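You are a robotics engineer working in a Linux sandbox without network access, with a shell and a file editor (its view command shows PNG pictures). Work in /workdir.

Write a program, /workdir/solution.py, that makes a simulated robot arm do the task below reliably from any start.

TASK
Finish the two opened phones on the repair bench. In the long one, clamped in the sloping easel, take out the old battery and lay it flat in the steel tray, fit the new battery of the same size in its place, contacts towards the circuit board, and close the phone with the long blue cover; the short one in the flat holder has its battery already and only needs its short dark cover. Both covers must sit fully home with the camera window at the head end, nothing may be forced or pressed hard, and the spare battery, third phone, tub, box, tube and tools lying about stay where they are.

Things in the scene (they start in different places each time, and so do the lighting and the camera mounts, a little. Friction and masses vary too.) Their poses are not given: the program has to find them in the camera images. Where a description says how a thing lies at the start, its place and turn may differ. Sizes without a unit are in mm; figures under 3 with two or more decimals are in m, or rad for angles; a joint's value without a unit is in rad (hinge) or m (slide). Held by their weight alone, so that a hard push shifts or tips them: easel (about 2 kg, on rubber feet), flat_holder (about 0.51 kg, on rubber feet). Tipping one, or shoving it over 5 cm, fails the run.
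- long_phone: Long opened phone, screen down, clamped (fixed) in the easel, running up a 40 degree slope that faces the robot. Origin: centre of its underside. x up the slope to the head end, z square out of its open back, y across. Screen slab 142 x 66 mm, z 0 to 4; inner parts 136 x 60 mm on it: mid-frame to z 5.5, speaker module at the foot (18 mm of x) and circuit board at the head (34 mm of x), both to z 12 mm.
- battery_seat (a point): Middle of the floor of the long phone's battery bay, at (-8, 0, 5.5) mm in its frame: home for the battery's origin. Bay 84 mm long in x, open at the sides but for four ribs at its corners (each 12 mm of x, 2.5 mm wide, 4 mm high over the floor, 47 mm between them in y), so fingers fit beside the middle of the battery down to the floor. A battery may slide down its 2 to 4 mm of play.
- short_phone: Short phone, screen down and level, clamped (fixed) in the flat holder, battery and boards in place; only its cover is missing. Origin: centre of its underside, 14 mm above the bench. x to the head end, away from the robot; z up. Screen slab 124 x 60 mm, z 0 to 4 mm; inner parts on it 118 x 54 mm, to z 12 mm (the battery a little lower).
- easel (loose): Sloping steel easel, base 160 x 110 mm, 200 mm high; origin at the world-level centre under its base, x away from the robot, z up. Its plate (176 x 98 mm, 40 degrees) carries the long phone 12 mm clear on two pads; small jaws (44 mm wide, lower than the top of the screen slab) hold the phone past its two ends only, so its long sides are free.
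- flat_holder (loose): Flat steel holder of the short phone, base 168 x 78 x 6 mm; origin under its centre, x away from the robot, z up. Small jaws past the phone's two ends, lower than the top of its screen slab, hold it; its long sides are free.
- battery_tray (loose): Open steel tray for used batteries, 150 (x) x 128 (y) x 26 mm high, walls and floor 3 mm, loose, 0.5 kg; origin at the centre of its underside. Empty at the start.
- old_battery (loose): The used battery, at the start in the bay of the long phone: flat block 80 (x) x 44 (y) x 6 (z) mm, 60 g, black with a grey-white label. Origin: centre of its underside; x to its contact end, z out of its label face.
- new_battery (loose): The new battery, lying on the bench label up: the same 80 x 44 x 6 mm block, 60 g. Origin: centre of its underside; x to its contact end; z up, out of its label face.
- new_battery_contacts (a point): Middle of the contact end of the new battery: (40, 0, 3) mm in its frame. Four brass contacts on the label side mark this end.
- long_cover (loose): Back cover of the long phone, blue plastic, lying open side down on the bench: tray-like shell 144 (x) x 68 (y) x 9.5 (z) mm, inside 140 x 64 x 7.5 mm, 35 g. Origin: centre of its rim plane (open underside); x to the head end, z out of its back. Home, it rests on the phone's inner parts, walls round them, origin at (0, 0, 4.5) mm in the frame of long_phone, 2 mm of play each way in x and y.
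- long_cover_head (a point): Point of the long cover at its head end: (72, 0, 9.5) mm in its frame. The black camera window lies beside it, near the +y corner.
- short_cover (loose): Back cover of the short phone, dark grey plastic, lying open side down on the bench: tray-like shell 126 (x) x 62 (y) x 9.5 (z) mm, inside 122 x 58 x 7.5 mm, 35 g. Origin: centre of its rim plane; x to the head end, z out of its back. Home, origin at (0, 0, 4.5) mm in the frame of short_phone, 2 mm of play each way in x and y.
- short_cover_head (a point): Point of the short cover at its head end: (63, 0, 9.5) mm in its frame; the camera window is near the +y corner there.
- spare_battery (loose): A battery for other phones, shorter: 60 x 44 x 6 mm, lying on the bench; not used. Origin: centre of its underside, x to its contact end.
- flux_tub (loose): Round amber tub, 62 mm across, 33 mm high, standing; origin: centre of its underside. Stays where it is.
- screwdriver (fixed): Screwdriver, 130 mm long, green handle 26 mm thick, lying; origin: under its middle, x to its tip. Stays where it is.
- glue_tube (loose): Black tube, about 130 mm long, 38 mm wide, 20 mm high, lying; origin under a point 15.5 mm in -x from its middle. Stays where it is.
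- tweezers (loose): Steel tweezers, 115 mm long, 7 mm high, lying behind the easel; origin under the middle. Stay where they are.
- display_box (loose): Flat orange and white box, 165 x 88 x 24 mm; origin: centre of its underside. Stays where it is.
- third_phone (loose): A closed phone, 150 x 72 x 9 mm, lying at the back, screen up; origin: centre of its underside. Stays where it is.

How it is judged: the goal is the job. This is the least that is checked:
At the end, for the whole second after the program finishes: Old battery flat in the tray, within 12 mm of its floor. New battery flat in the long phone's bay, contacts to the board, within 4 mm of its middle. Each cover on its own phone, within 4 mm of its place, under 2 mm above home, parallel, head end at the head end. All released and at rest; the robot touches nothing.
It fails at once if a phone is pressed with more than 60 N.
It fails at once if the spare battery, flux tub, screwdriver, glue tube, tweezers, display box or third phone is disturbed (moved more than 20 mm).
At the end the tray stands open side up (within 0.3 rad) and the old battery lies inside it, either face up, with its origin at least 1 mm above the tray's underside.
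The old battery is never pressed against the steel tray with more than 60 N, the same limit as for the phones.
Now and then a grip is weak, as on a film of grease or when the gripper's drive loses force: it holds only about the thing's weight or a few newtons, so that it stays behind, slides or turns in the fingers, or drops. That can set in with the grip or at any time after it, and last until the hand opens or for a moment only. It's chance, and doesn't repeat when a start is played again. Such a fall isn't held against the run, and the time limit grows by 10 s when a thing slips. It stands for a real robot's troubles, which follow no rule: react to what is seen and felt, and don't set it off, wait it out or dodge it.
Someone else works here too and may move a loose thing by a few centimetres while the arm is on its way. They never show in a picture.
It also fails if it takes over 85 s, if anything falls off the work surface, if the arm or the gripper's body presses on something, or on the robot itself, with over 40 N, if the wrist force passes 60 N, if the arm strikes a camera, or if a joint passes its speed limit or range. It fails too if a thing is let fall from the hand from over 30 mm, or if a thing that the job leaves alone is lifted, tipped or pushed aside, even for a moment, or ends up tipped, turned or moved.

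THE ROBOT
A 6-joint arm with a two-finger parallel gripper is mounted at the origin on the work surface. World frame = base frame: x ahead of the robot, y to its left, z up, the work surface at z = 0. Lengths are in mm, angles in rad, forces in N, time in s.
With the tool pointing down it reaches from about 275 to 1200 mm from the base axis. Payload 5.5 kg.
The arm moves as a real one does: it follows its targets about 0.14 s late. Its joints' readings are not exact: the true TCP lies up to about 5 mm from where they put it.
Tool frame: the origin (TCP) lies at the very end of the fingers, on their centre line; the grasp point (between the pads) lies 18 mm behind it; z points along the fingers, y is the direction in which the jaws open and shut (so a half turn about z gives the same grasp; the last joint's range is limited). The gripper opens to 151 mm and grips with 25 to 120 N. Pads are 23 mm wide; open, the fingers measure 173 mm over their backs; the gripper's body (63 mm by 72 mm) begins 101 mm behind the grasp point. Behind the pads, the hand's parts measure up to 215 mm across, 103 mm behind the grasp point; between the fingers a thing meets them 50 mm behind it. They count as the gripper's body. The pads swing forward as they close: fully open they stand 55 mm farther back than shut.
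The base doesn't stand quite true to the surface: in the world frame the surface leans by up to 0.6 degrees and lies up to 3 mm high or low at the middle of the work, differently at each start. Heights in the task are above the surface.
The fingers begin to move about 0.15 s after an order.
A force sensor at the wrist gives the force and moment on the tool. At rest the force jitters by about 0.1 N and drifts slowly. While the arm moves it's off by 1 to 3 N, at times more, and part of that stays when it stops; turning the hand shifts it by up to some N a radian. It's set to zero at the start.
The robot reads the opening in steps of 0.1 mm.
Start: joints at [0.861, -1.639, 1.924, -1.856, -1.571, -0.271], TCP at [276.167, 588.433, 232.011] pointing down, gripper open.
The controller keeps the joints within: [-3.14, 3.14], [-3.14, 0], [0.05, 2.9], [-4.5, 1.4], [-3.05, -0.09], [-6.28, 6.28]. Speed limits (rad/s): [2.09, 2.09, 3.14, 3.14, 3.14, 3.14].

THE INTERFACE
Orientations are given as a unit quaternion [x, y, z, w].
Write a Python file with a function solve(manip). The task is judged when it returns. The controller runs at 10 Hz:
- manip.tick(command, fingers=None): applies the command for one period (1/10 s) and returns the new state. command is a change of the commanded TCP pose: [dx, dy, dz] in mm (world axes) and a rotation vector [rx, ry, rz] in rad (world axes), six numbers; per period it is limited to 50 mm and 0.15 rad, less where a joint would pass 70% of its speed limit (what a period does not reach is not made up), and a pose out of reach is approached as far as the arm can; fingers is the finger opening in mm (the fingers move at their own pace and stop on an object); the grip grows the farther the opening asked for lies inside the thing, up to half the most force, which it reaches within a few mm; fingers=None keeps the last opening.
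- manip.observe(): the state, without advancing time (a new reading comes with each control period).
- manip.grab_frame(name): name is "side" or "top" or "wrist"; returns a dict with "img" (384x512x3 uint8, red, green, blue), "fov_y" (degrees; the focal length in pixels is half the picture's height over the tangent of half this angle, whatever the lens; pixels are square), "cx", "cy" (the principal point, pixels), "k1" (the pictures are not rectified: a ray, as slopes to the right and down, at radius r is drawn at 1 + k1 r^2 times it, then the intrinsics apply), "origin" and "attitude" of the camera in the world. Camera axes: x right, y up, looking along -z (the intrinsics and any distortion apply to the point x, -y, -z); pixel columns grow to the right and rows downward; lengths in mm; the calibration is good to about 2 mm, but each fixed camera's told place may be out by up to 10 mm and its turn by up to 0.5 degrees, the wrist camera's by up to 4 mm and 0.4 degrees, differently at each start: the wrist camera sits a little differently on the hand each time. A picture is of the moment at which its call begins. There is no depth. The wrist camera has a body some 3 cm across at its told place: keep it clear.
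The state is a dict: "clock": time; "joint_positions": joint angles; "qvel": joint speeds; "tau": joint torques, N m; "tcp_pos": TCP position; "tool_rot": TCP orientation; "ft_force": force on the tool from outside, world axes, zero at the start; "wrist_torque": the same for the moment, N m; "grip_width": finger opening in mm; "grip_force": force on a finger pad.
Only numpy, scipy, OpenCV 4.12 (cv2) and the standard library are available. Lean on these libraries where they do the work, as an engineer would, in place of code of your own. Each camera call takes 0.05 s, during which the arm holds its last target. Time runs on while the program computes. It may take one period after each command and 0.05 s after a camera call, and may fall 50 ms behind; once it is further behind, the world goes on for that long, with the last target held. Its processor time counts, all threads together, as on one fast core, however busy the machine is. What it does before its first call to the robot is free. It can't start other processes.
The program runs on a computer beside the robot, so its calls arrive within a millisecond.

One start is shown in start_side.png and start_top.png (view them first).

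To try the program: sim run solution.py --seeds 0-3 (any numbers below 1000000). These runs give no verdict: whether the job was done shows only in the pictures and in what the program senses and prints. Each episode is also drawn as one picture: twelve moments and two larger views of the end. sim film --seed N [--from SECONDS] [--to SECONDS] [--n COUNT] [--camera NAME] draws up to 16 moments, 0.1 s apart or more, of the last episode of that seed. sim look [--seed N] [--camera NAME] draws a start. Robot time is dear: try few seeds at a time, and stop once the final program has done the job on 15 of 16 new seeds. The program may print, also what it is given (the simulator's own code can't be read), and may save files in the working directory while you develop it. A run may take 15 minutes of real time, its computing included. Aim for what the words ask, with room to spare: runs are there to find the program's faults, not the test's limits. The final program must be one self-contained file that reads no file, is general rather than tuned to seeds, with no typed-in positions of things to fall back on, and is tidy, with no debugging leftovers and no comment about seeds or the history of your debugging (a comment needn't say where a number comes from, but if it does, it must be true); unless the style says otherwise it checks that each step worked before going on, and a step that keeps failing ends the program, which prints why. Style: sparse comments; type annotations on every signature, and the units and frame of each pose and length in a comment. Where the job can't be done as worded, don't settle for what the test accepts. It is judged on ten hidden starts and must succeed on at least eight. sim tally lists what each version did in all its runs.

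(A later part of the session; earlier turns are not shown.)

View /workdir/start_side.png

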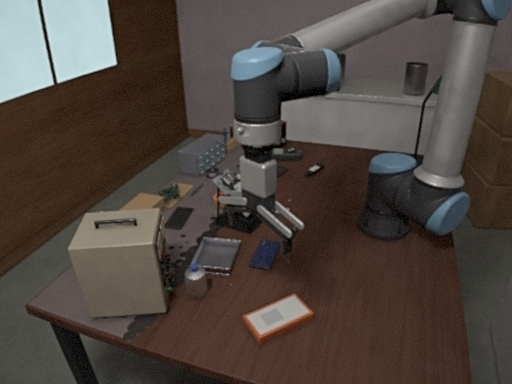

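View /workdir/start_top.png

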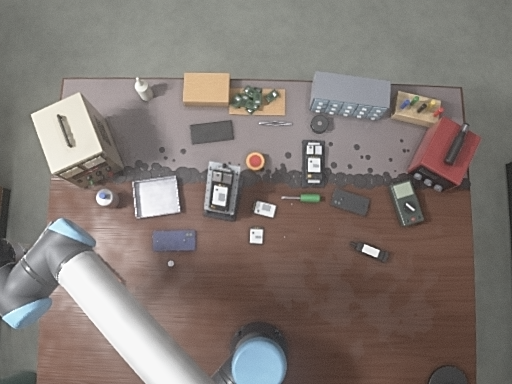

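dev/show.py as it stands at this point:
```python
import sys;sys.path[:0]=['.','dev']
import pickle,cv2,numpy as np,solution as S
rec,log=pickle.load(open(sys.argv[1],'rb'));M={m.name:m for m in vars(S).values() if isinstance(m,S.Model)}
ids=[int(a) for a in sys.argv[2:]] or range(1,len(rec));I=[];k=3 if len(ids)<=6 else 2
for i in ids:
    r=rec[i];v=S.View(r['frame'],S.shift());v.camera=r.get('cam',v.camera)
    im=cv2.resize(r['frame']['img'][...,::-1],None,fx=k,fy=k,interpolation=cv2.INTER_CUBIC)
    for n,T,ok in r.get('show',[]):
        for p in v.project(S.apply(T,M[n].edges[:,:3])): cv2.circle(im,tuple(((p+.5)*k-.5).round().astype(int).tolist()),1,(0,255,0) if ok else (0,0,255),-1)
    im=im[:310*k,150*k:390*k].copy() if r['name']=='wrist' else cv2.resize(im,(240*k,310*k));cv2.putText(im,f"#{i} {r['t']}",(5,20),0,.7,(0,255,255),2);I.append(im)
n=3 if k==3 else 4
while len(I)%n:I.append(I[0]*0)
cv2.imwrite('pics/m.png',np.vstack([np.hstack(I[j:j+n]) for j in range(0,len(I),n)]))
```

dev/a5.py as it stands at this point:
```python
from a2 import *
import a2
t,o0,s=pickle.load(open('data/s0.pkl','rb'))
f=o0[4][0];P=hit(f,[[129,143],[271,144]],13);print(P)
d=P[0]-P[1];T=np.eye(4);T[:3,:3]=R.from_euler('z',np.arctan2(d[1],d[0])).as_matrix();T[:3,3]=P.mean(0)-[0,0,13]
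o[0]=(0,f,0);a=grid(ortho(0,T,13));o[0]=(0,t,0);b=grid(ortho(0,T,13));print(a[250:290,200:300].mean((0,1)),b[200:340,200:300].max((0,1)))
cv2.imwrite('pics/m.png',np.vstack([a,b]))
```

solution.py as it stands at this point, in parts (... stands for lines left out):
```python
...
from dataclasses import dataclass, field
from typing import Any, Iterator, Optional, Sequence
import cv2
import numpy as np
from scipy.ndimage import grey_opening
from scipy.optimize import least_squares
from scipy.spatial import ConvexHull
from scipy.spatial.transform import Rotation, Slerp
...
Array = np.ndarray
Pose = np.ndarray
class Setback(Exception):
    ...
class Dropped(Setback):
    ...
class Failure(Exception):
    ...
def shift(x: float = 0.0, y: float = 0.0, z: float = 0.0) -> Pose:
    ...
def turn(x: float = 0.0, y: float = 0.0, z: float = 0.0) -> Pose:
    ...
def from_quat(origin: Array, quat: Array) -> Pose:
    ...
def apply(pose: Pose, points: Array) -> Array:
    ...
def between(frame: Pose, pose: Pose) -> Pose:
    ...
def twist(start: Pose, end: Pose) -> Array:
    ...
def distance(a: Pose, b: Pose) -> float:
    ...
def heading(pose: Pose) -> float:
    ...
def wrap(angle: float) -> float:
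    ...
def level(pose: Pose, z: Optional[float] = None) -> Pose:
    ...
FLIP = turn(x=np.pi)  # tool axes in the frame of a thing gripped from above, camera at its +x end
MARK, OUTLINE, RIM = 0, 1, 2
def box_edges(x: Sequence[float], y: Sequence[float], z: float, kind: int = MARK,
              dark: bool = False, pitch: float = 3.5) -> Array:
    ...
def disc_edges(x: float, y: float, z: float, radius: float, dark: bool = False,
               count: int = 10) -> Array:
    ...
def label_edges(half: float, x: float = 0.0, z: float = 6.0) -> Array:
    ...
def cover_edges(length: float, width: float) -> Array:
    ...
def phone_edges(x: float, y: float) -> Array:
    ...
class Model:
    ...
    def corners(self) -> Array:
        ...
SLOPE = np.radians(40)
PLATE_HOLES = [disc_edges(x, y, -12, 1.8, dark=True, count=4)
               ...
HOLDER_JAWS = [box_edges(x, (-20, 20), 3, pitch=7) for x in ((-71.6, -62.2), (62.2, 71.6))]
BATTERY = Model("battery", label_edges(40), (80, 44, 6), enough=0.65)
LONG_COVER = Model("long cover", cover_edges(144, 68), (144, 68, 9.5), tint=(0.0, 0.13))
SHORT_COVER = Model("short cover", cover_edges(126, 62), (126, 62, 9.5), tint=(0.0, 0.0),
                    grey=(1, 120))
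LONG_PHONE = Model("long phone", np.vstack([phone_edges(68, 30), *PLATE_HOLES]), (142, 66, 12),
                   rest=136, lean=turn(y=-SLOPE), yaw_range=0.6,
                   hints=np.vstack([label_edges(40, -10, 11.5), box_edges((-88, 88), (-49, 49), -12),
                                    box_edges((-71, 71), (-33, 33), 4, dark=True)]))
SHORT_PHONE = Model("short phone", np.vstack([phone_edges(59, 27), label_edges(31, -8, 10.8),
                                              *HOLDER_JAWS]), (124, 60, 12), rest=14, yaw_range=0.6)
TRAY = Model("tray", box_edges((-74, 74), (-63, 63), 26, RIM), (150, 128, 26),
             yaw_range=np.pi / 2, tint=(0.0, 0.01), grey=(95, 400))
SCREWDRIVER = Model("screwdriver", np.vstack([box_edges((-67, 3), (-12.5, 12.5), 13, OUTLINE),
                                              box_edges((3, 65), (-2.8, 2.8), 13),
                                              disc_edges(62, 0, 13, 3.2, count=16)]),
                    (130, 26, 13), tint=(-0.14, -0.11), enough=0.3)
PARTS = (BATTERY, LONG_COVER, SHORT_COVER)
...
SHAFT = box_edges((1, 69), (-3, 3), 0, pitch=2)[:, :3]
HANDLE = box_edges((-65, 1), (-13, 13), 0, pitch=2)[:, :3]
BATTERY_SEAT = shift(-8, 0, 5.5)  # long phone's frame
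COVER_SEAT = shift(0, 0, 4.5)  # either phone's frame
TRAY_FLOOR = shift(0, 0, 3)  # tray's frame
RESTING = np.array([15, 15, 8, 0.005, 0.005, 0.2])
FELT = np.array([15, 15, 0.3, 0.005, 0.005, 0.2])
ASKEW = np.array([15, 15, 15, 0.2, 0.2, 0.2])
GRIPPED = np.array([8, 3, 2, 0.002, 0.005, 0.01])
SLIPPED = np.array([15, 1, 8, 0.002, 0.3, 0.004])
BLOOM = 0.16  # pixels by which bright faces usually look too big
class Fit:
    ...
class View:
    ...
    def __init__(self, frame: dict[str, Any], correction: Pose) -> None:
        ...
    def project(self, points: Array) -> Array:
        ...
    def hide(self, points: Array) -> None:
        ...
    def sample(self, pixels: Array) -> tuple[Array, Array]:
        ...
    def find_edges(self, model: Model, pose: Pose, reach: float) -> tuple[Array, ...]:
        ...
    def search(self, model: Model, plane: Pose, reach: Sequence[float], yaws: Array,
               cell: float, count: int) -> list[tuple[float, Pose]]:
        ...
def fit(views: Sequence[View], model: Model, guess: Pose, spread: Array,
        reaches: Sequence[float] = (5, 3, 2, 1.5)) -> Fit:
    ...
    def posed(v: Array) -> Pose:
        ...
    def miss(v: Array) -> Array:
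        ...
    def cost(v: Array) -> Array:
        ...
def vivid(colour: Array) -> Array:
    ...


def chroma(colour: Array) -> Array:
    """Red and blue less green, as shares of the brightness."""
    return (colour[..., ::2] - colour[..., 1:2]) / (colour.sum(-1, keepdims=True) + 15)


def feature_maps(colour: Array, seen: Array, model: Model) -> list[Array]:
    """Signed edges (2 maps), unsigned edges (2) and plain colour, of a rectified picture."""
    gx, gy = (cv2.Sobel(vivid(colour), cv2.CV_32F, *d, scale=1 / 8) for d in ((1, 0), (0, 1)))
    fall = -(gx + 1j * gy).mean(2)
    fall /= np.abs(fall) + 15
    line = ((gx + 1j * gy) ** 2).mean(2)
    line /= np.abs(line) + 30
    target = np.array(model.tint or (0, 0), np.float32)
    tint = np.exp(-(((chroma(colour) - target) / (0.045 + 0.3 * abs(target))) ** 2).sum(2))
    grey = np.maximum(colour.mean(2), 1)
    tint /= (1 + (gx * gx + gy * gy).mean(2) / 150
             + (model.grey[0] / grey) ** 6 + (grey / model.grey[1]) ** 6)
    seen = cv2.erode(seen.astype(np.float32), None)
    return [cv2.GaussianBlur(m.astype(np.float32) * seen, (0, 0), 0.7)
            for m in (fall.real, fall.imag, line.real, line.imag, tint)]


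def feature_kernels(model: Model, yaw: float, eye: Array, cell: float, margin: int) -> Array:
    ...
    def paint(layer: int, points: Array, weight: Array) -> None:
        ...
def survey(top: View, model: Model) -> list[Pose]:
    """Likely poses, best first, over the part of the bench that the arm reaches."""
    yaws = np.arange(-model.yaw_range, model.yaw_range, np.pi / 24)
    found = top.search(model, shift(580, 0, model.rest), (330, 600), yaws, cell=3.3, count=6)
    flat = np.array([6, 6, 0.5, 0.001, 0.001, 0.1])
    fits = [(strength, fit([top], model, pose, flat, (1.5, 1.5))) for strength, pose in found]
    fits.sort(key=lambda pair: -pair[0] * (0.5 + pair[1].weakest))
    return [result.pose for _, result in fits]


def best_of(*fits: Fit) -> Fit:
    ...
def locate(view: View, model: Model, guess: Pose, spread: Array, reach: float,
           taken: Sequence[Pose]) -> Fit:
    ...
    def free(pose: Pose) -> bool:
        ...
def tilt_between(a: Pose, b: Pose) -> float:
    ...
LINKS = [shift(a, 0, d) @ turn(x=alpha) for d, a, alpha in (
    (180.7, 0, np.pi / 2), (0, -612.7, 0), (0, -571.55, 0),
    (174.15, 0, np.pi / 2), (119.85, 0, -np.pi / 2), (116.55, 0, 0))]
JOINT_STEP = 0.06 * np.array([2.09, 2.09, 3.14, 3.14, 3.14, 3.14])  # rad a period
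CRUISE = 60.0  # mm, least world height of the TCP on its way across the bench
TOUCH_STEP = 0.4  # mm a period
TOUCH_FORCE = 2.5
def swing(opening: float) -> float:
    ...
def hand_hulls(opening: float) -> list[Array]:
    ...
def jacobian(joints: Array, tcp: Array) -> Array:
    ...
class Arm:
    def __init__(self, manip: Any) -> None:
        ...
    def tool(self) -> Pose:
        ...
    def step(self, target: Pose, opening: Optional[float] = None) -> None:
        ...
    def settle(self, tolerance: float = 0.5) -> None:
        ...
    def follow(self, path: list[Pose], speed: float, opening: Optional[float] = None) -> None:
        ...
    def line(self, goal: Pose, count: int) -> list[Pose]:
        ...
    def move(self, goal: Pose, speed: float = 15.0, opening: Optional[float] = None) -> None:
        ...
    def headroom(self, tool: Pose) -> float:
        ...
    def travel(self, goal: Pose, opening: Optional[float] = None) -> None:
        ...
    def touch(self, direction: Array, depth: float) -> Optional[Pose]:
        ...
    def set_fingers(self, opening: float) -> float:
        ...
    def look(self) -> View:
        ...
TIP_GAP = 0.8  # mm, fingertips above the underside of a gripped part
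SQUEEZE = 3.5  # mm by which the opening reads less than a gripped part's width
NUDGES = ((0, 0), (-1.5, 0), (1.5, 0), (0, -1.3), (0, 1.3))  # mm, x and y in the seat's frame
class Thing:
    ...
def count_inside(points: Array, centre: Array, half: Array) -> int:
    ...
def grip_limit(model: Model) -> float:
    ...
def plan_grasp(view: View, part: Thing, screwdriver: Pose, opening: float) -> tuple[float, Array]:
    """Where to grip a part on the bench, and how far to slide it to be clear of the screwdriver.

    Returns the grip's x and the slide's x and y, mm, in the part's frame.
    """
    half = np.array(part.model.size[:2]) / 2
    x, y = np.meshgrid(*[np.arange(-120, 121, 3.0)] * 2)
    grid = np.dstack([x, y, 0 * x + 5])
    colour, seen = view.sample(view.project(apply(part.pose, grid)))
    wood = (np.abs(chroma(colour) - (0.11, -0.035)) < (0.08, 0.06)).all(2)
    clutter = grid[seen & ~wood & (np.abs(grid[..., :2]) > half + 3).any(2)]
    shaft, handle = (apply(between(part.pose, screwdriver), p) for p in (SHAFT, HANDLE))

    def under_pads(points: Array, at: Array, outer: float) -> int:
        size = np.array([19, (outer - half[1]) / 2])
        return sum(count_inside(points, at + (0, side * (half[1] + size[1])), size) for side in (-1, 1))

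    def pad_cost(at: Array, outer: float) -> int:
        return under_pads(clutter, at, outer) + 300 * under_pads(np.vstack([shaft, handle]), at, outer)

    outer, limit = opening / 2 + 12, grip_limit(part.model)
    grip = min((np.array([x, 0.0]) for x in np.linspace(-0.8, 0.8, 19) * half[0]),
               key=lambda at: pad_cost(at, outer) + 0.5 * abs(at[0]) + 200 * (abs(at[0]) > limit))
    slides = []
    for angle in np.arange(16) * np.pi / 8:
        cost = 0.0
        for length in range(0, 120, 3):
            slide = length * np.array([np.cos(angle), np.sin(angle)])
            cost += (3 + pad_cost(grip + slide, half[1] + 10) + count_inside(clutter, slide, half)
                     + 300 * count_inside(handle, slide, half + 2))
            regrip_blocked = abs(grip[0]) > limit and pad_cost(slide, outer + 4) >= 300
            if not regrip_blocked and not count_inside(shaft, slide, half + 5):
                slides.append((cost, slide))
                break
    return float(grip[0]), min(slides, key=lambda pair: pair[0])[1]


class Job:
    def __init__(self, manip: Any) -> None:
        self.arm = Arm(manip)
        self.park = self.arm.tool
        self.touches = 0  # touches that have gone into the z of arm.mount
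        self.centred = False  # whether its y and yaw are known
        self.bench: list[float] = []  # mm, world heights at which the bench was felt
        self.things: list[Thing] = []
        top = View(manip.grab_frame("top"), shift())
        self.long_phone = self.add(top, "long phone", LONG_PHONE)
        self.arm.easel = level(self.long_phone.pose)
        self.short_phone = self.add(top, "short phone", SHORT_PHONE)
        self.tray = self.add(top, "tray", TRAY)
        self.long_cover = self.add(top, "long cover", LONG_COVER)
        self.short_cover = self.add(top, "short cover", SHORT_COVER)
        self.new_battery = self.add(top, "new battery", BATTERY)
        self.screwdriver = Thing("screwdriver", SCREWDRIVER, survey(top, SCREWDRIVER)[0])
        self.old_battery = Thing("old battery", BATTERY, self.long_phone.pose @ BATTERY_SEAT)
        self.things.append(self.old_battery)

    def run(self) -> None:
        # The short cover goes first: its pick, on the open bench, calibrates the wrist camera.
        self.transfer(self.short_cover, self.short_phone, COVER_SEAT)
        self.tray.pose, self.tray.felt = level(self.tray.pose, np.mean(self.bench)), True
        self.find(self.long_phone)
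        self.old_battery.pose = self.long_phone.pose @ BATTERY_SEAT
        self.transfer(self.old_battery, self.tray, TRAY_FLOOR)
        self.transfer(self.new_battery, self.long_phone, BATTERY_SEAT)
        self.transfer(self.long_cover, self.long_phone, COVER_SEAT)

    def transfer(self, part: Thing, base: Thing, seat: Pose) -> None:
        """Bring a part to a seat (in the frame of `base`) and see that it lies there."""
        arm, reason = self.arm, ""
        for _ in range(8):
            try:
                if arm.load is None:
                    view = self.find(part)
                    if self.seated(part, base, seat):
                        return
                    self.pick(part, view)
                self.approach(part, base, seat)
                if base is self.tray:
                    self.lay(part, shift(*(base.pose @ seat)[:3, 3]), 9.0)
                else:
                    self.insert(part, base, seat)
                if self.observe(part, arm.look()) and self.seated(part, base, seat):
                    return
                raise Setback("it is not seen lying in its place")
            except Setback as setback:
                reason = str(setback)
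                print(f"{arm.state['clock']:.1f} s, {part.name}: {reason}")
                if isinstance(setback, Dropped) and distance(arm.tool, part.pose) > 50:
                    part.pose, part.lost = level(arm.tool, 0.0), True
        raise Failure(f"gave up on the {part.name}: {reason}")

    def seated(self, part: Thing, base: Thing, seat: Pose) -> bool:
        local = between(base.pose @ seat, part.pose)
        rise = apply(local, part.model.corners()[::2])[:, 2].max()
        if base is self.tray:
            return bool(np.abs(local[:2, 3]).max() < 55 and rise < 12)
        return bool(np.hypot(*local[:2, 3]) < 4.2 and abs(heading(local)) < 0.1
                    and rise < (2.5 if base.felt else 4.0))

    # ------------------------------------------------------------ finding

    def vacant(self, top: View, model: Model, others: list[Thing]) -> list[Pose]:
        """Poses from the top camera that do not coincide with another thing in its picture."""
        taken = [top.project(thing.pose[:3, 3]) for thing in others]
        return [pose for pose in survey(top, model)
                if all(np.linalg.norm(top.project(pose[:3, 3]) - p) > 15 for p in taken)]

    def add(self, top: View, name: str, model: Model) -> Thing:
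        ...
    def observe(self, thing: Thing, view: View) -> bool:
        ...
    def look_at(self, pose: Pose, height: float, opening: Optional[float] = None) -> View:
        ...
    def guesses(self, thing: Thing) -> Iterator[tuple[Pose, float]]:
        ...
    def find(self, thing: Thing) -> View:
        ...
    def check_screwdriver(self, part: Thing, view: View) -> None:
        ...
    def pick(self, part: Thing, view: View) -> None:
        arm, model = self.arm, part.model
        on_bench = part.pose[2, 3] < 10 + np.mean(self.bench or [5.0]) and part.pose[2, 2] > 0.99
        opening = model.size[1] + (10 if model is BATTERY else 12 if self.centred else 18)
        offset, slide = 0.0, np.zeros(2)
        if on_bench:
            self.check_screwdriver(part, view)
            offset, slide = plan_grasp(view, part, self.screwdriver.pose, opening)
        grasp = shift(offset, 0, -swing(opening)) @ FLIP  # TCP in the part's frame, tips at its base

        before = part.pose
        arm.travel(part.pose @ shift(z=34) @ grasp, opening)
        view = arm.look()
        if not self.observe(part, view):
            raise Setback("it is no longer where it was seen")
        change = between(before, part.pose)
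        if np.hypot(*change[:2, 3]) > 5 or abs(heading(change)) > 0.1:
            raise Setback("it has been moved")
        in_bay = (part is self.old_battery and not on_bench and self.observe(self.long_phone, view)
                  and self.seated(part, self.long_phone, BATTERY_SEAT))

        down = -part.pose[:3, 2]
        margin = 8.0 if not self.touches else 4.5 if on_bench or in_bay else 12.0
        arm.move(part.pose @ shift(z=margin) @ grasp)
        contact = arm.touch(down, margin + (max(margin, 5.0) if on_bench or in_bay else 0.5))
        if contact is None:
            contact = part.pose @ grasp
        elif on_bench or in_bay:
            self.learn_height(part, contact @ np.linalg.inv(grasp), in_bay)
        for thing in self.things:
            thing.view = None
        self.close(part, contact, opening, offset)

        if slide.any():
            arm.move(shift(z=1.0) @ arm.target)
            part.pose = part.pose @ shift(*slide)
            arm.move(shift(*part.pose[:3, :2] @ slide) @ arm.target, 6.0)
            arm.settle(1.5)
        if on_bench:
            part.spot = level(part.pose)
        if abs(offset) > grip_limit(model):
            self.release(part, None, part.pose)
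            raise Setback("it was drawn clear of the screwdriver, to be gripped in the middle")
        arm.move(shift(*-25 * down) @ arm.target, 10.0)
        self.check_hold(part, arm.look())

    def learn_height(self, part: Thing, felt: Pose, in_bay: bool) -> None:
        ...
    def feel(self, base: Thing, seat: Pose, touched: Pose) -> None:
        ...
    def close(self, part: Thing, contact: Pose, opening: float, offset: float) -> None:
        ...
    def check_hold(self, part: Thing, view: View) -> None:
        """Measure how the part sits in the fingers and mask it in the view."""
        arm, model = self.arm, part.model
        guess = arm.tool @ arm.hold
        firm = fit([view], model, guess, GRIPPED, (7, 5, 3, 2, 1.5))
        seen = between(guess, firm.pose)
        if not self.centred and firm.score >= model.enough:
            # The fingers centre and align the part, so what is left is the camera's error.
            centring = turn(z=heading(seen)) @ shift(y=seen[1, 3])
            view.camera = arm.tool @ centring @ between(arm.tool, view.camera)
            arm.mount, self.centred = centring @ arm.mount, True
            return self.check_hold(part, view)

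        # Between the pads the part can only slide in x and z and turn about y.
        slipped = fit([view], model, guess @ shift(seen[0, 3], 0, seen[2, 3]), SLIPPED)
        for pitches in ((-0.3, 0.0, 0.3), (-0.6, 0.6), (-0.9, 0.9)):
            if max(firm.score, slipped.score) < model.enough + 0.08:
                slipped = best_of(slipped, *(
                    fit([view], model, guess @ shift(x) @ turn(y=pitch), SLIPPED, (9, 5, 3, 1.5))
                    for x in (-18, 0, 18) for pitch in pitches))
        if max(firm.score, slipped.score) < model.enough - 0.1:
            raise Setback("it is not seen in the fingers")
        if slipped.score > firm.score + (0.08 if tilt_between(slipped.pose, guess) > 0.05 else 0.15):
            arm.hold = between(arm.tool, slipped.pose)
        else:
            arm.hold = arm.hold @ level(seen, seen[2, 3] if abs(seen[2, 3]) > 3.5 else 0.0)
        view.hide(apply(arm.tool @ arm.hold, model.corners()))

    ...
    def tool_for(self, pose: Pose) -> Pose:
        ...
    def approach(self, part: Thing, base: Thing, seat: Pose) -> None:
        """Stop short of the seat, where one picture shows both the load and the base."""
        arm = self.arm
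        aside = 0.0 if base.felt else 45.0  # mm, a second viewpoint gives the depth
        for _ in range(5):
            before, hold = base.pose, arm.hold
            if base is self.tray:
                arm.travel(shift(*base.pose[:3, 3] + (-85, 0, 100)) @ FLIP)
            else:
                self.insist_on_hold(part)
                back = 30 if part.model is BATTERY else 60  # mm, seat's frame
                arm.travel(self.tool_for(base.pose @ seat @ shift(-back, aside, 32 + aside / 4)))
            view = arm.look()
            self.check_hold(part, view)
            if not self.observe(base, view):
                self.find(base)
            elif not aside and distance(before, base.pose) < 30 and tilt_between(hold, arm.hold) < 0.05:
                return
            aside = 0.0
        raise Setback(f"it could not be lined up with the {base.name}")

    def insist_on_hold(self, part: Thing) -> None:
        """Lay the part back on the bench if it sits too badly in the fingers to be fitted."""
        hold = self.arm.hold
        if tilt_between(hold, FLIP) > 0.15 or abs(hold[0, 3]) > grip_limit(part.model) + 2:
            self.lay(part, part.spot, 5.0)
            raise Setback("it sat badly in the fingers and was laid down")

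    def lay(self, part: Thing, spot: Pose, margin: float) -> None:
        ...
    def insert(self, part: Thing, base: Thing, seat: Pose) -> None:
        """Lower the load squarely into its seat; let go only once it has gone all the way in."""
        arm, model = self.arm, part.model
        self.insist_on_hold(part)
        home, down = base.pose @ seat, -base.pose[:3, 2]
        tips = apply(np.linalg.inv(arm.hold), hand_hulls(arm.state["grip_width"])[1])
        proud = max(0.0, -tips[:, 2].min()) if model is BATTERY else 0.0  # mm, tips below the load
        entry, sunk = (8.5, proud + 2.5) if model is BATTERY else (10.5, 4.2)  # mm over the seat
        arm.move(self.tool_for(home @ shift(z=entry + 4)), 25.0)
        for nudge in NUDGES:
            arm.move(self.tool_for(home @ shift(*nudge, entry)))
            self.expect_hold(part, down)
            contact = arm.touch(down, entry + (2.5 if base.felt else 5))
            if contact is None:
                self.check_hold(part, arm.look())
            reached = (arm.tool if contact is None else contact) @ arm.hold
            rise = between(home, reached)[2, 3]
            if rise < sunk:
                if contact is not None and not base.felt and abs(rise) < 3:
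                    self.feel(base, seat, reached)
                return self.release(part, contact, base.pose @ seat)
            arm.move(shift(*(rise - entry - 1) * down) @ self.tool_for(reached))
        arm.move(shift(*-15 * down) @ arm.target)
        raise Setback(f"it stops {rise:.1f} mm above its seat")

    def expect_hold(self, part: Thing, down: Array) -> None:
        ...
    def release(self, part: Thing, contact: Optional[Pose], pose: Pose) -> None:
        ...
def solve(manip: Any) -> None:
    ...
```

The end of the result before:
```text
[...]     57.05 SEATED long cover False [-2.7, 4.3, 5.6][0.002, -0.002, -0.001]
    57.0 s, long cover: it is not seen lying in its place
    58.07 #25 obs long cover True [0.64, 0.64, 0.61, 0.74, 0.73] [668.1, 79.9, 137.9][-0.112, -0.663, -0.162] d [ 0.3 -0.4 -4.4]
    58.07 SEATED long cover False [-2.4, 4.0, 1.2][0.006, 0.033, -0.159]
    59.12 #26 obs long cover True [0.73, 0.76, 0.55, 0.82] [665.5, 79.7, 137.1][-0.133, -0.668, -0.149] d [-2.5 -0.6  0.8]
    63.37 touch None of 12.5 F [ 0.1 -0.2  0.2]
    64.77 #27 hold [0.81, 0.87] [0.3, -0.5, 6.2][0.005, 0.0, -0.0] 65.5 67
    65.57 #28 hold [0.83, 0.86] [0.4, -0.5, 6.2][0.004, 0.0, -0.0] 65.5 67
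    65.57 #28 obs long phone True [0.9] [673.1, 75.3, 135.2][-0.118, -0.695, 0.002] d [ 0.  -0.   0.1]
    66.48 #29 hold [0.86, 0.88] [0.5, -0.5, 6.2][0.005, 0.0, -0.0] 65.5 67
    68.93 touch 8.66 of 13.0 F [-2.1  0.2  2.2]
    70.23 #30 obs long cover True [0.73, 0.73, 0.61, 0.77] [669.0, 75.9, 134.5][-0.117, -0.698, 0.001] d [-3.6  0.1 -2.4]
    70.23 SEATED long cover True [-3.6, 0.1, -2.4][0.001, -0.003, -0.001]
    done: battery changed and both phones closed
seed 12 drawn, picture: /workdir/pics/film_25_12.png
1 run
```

```bash
cd /workdir; python3 dev/show.py data/run_6c617a.pkl 6 16 18 19 20 21; cp pics/m.png pics/m2.png; python3 dev/show.py data/run_f57643.pkl 4 5 23; cat > dev/sv.py <<'E'
import sys;sys.path[:0]=['.','dev']
import pickle,cv2,numpy as np,solution as S,glob
for fn in sorted(glob.glob('data/run_*.pkl')):
  rec,log=pickle.load(open(fn,'rb'));v=S.View(rec[0]['frame'],S.shift())
  print(fn,[(T[:2,3].round().tolist(),round(S.heading(T),2)) for T in S.survey(v,S.SCREWDRIVER)[:2]])
E
python3 dev/sv.py
```

View /workdir/pics/m2.png

View /workdir/pics/m.png

```text
data/run_2234195.pkl [([518.0, -133.0], 1.56), ([828.0, 54.0], -1.59)]
data/run_2234340.pkl [([518.0, -133.0], 1.56), ([828.0, 54.0], -1.59)]
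data/run_2236700.pkl [([524.0, -135.0], 1.57), ([524.0, -199.0], -1.59)]
data/run_4a050e.pkl [([515.0, -128.0], 1.59), ([895.0, -548.0], -1.69)]
data/run_51ec3e.pkl [([524.0, -135.0], 1.57), ([524.0, -199.0], -1.59)]
data/run_5b738f.pkl [([511.0, -143.0], 1.55), ([698.0, -8.0], -0.0)]
data/run_5cbc54.pkl [([503.0, -135.0], 1.57), ([709.0, 148.0], -0.01)]
data/run_5fc57e.pkl [([524.0, -135.0], 1.57), ([524.0, -199.0], -1.59)]
data/run_620b70.pkl [([523.0, -134.0], 1.57), ([523.0, -197.0], -1.57)]
data/run_678d61.pkl [([505.0, -119.0], 1.57), ([616.0, 106.0], -3.02)]
data/run_6c617a.pkl [([545.0, -387.0], 0.26), ([510.0, -134.0], 1.57)]
data/run_70be59.pkl [([509.0, -135.0], 1.58), ([509.0, -197.0], -1.61)]
data/run_8215e2.pkl [([503.0, -135.0], 1.57), ([709.0, 148.0], -0.01)]
data/run_8bb3f6.pkl [([514.0, -145.0], 1.57), ([513.0, -209.0], -1.59)]
data/run_901929.pkl [([514.0, -145.0], 1.57), ([513.0, -209.0], -1.59)]
data/run_97f1b6.pkl [([514.0, -139.0], 1.57), ([725.0, 82.0], -0.0)]
data/run_f3ab44.pkl [([513.0, -142.0], 1.57), ([513.0, -205.0], -1.58)]
data/run_f57643.pkl [([500.0, -137.0], 1.59), ([811.0, -539.0], 1.45)]
data/run_fcc3ab.pkl [([518.0, -133.0], 1.56), ([828.0, 54.0], -1.59)]
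```

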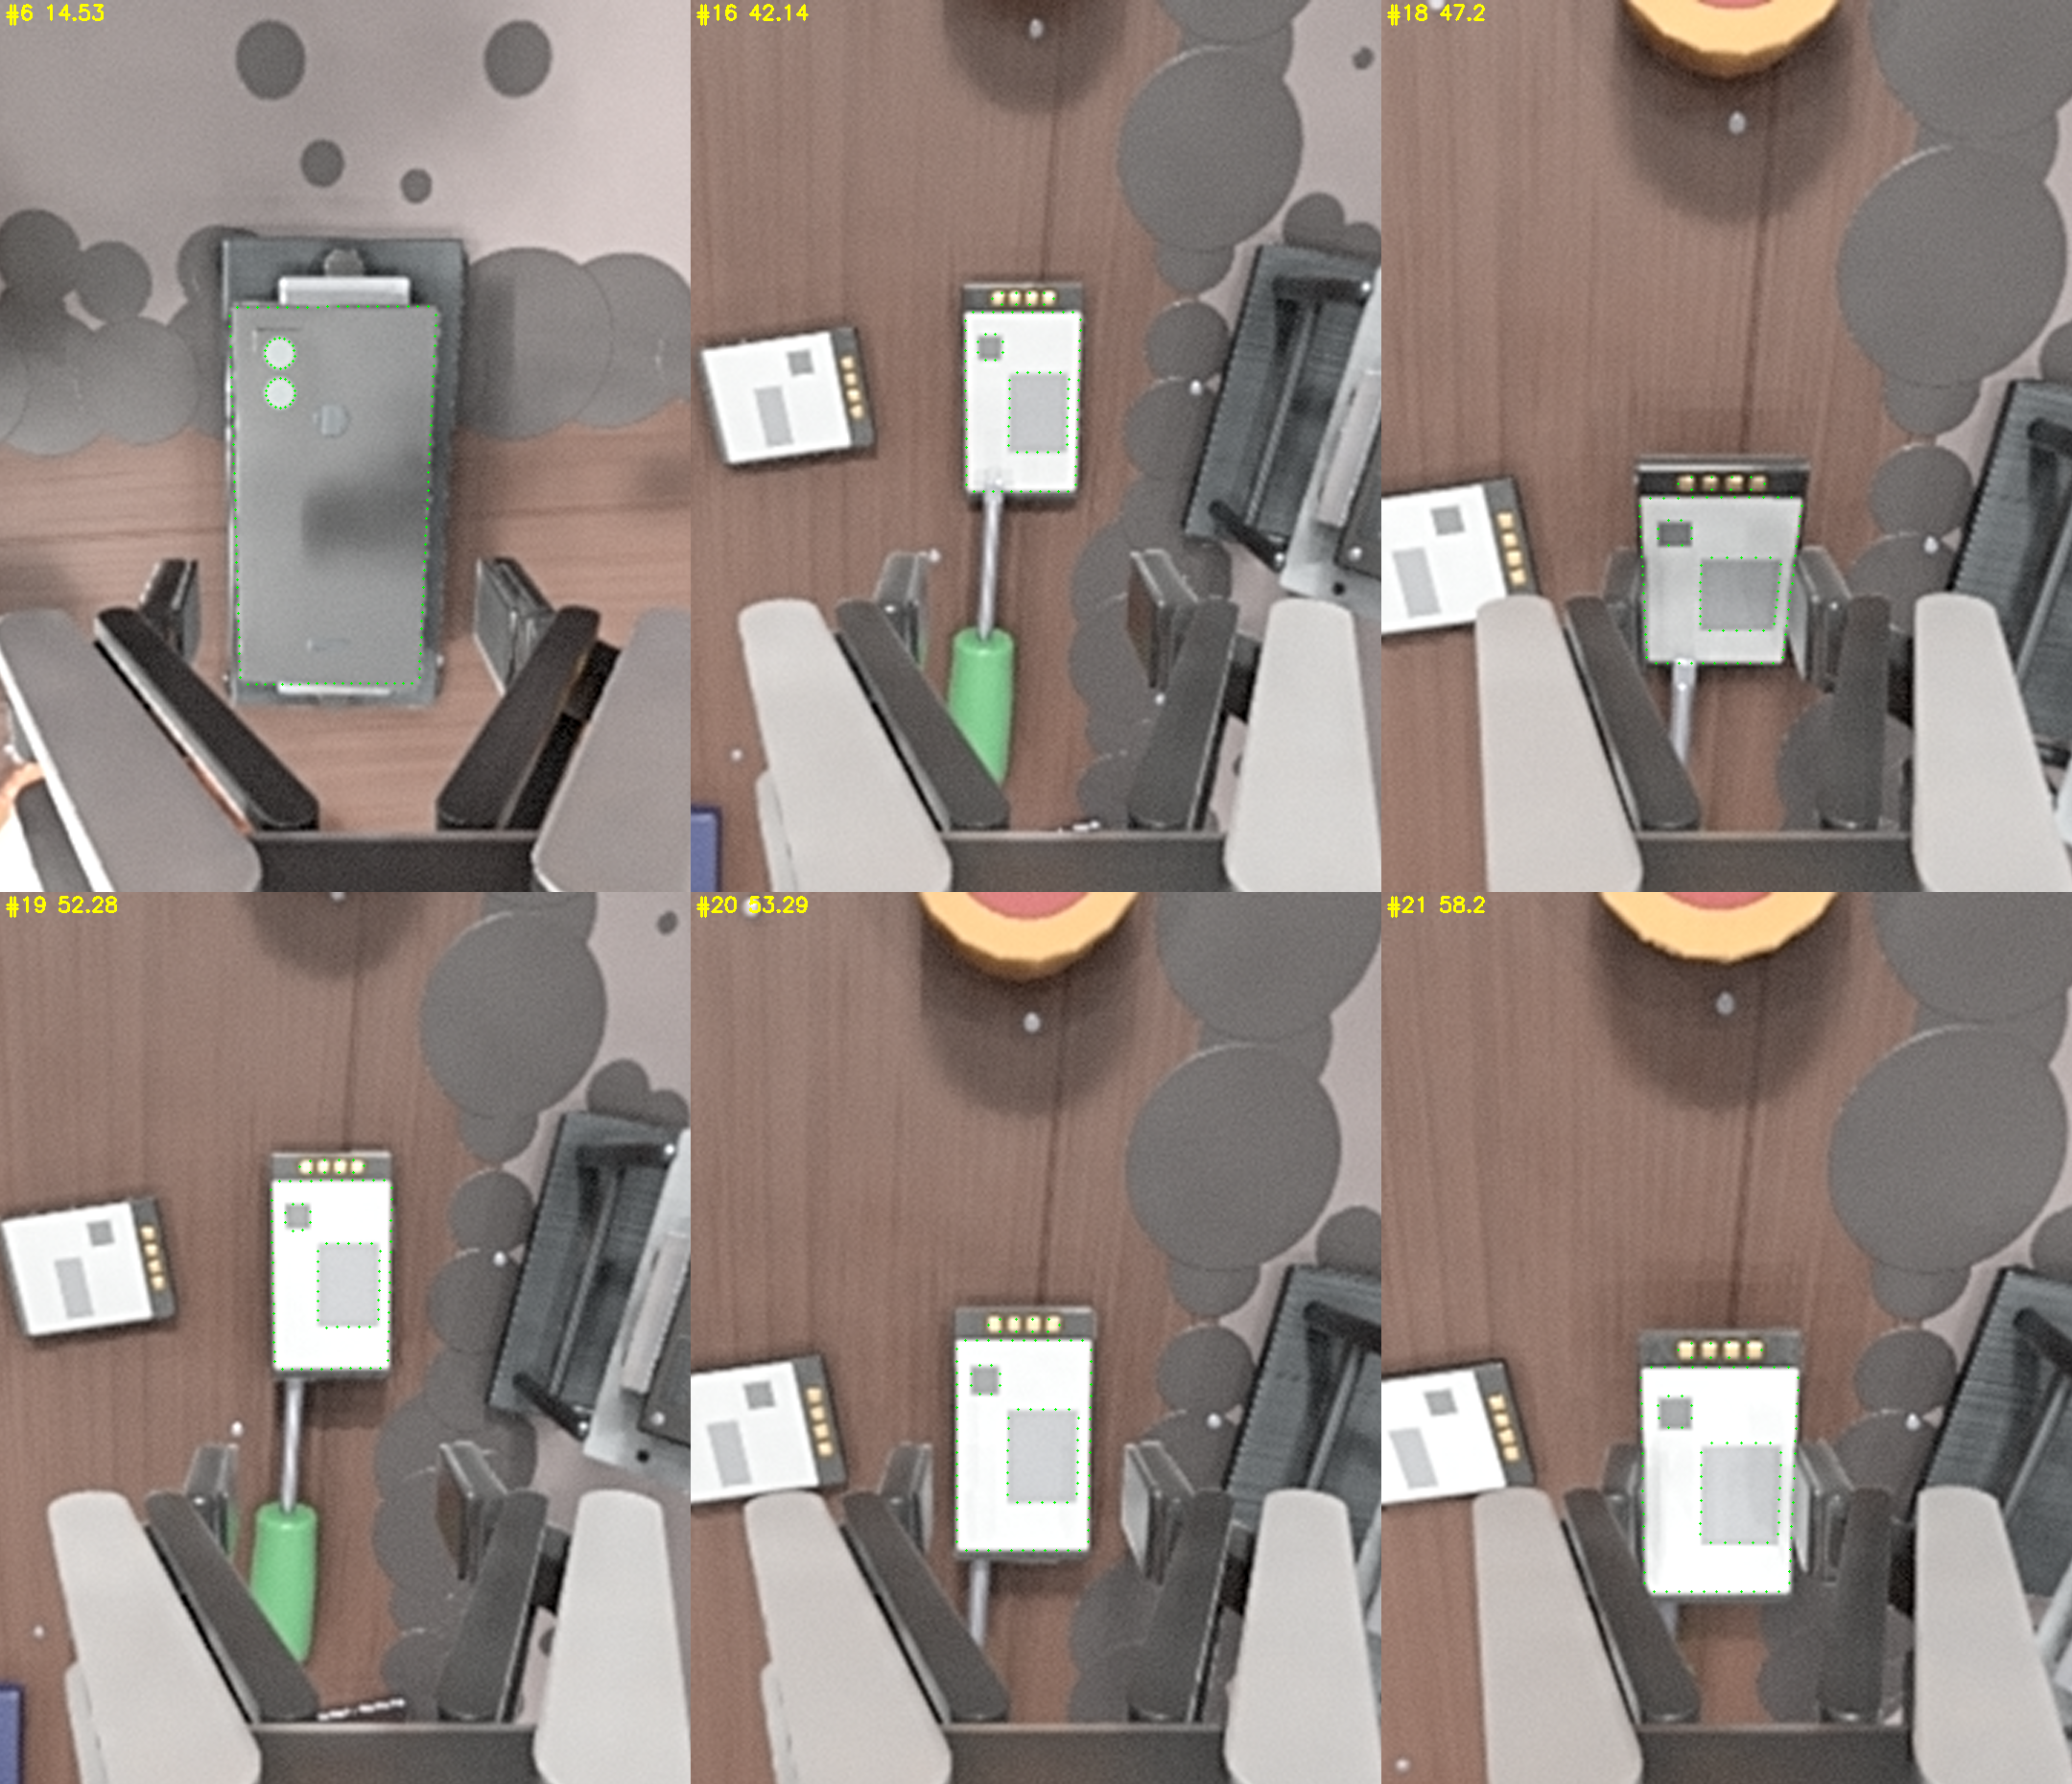

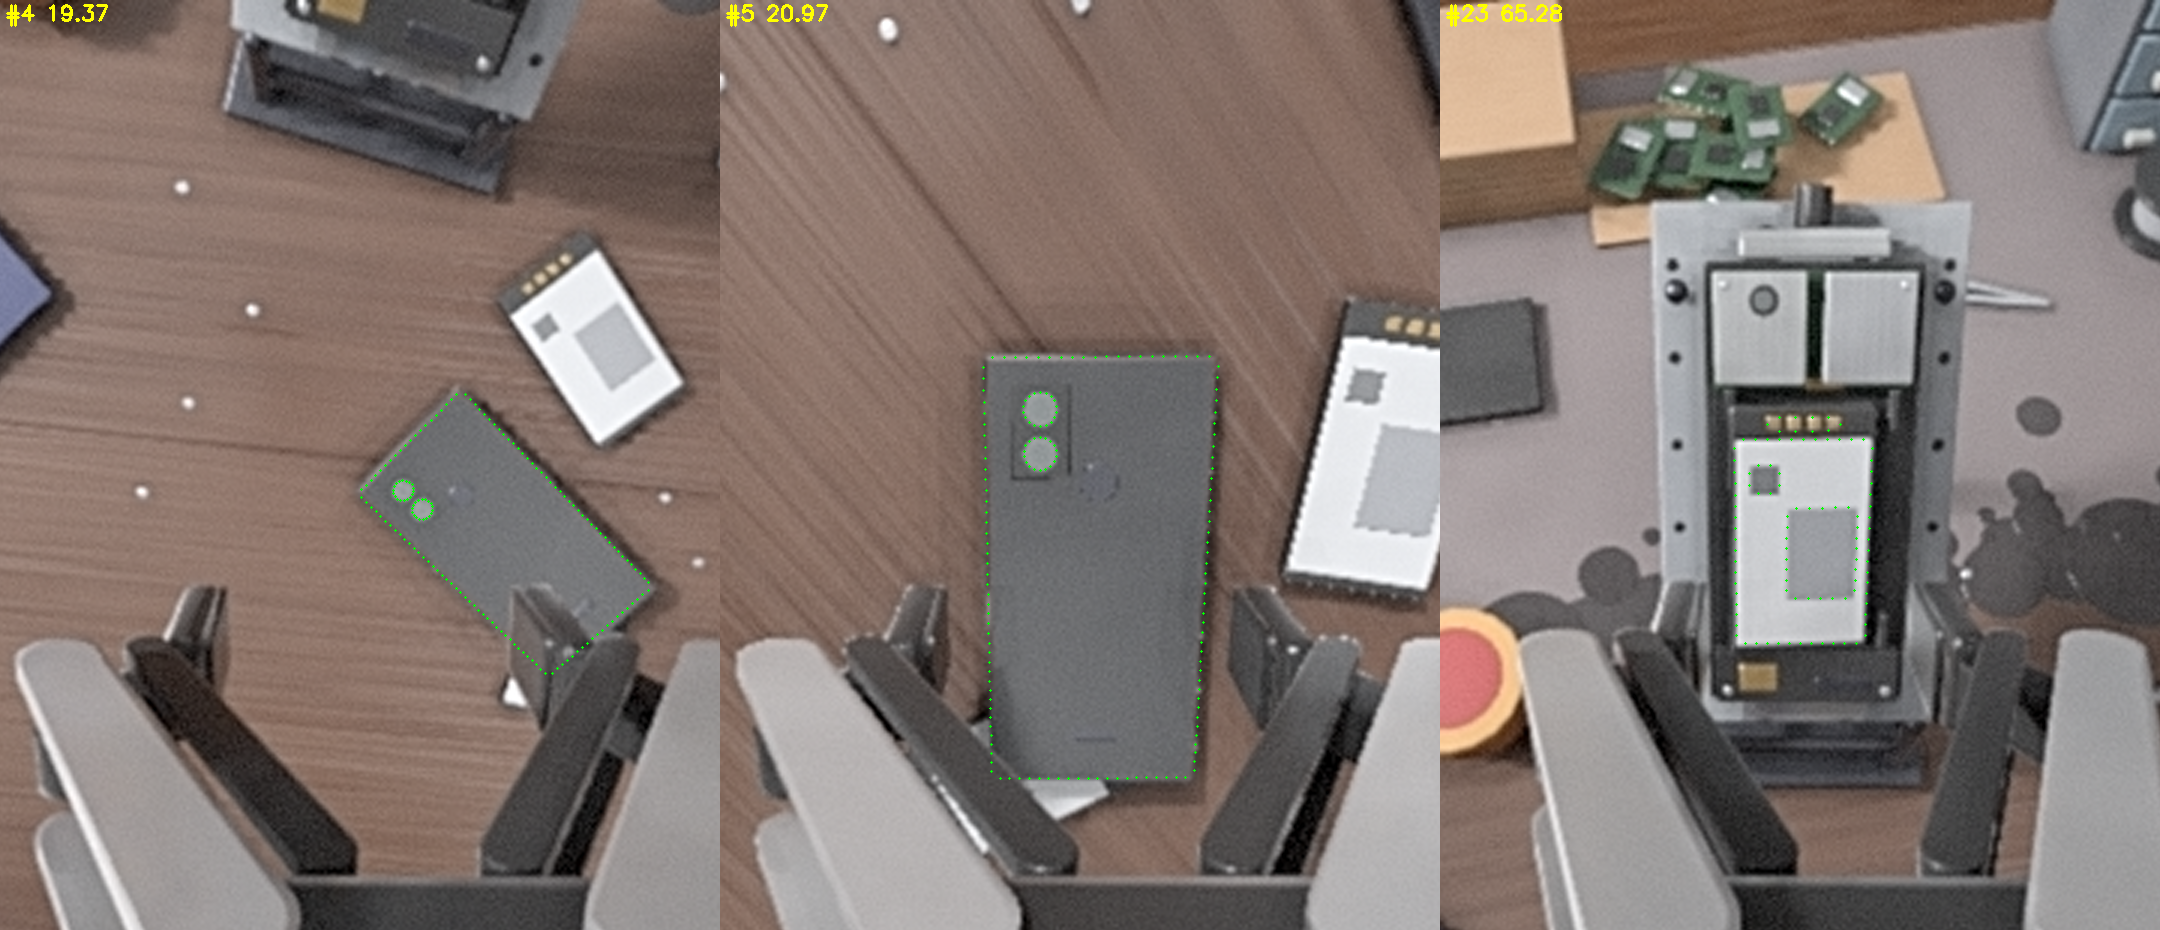

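```bash
cd /workdir; python3 - <<'E'
s=open('solution.py').read()
def rep(a,b):
    global s
    assert s.count(a)==1,(a,s.count(a)); s=s.replace(a,b)
rep('''    fits = [(strength, fit([top], model, pose, flat, (1.5, 1.5))) for strength, pose in found]
    fits.sort(key=lambda pair: -pair[0] * (0.5 + pair[1].weakest))
    return [result.pose for _, result in fits]
''','''    face = model.edges[model.edges[:, 6] != MARK]
    face = face[None, :, :3] - 9 * face[None, :, 3:6]  # mm, a ring inside the outline
    ranked = []
    for strength, pose in found:
        result = fit([top], model, pose, flat, (1.5, 1.5))
        if model.tint is not None:
            strength *= 0.2 + likeness(top.sample(top.project(apply(pose, face)))[0], model).mean()
        ranked.append((strength * (0.5 + result.weakest), result.pose))
    return [pose for _, pose in sorted(ranked, key=lambda pair: -pair[0])]
''')
rep('''    target = np.array(model.tint or (0, 0), np.float32)
    tint = np.exp(-(((chroma(colour) - target) / (0.045 + 0.3 * abs(target))) ** 2).sum(2))
    grey = np.maximum(colour.mean(2), 1)
    tint /= (1 + (gx * gx + gy * gy).mean(2) / 150
             + (model.grey[0] / grey) ** 6 + (grey / model.grey[1]) ** 6)
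''','''    tint = likeness(colour, model) / (1 + (gx * gx + gy * gy).mean(2) / 150)
''')
rep('''def feature_maps(''','''def likeness(colour: Array, model: Model) -> Array:
    """How well colours match a model's plain face, 0 to 1."""
    tint = np.array(model.tint or (0, 0), np.float32)
    grey = np.maximum(colour.mean(-1), 1)
    return (np.exp(-(((chroma(colour) - tint) / (0.045 + 0.3 * abs(tint))) ** 2).sum(-1))
            / (1 + (model.grey[0] / grey) ** 6 + (grey / model.grey[1]) ** 6))


def feature_maps(''')
i=s.index("    def seated(");j=s.index("    # ------------------------------------------------------------ finding")
s=s[:i]+'''    def seated(self, part: Thing, base: Thing, seat: Pose) -> bool:
        """Whether every corner of a part is within the seat's play, give or take the camera."""
        local = between(base.pose @ seat, part.pose)
        corners = part.model.corners()[::2]
        x, y, z = (apply(local, corners) - corners).T  # mm, seat's frame
        if base is self.tray:
            return bool(np.abs(local[:2, 3]).max() < 55 and z.max() < 12)
        return bool(np.abs(y).max() < (2.2 if part.model is BATTERY else 2.9)
                    and (-4.6 if base is self.long_phone else -3.0) < x.min() and x.max() < 3.0
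                    and z.max() < (2.5 if base.felt else 4.0))

'''+s[j:]
rep('''        self.check_hold(part, arm.look())

    def learn_height''','''        view = arm.look()
        if model is BATTERY or not self.centred:
            self.centre_camera(part, view)
        self.check_hold(part, view)

    def centre_camera(self, part: Thing, view: View) -> None:
        """The fingers centre and align a part, so any y or yaw seen in it is the camera's error."""
        arm = self.arm
        held = arm.tool @ arm.hold
        result = fit([view], part.model, held, GRIPPED, (7, 5, 3, 2, 1.5))
        if result.score > 0.7:
            seen = between(held, result.pose)
            centring = turn(z=heading(seen)) @ shift(y=seen[1, 3])
            view.camera = arm.tool @ centring @ between(arm.tool, view.camera)
            arm.mount, self.centred = centring @ arm.mount, True

    def learn_height''')
i=s.index("        if not self.centred and firm.score");j=s.index("        # Between the pads")
s=s[:i]+"\n"+s[j:]
rep('''            arm.hold = arm.hold @ level(seen, seen[2, 3] if abs(seen[2, 3]) > 3.5 else 0.0)
''','''            x, y, z = seen[:3, 3]
            doubt = 2.0 if model is BATTERY else 3.5  # mm, error of a height from one picture
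            arm.hold = arm.hold @ shift(x, 0.0 if self.centred else y, z if abs(z) > doubt else 0.0)
''')
rep("(8.5, proud + 2.5) if model is BATTERY else (10.5, 4.2)","(8.5, proud + 3.2) if model is BATTERY else (10.5, 4.6)")
open('solution.py','w').write(s)
E
cat > dev/sv.py <<'E'
import sys;sys.path[:0]=['.','dev']
import pickle,cv2,numpy as np,solution as S,glob,builtins
top,_,_=pickle.load(open('data/s0.pkl','rb'))
F=[dict(top,img=cv2.imread(f)[...,::-1].copy()) for f in ['start_top.png']+[f'pics/look_{i}.png' for i in range(15,23)]]
seen=set()
for fn in sorted(glob.glob('data/run_*.pkl')):
  f=pickle.load(open(fn,'rb'))[0][0]['frame']
  if f['fov_y'] not in seen: seen.add(f['fov_y']);F.append(f)
L=[]
def so(r,key): r=builtins.sorted(r,key=key);L.append(r);return r
S.sorted=so
for f in F:
  v=S.View(f,S.shift());L.clear()
  for m in (S.SCREWDRIVER,S.TRAY,S.LONG_COVER,S.SHORT_COVER): S.survey(v,m)
  print([(r[0][1][:2,3].round().tolist(),round(r[1][0]/r[0][0],2)) for r in L],round(S.heading(L[0][0][1]),2))
E
python3 dev/sv.py | sed 's/np.float..//g'
```

```text
[([505.0, -136.0], (0.66)), ([513.0, 356.0], (0.32)), ([365.0, 298.0], (0.25)), ([491.0, -305.0], (0.27))] 1.54
[([516.0, -134.0], (0.64)), ([638.0, -294.0], (0.7)), ([407.0, 312.0], (0.19)), ([412.0, -192.0], (0.27))] 1.57
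[([526.0, -146.0], (0.58)), ([651.0, -268.0], (0.47)), ([496.0, 238.0], (0.24)), ([371.0, -307.0], (0.54))] 1.58
[([532.0, -136.0], (0.72)), ([600.0, -324.0], (0.35)), ([414.0, -187.0], (0.18)), ([506.0, 299.0], (0.35))] 1.54
[([526.0, -157.0], (0.74)), ([525.0, -333.0], (0.42)), ([405.0, 309.0], (0.24)), ([361.0, -309.0], (0.38))] 1.56
[([506.0, -159.0], (0.76)), ([592.0, -325.0], (0.64)), ([456.0, 117.0], (0.23)), ([421.0, -315.0], (0.3))] 1.59
[([519.0, -163.0], (0.63)), ([621.0, -315.0], (0.57)), ([408.0, -312.0], (0.2)), ([521.0, 146.0], (0.42))] 1.53
[([534.0, -158.0], (0.65)), ([635.0, -279.0], (0.52)), ([463.0, -130.0], (0.18)), ([442.0, 290.0], (0.42))] 1.54
[([509.0, -130.0], (0.76)), ([579.0, -303.0], (0.52)), ([438.0, 131.0], (0.14)), ([405.0, -110.0], (0.28))] 1.56
[([518.0, -133.0], (0.48)), ([630.0, 348.0], (0.34)), ([386.0, -209.0], (0.18)), ([410.0, 171.0], (0.32))] 1.56
```

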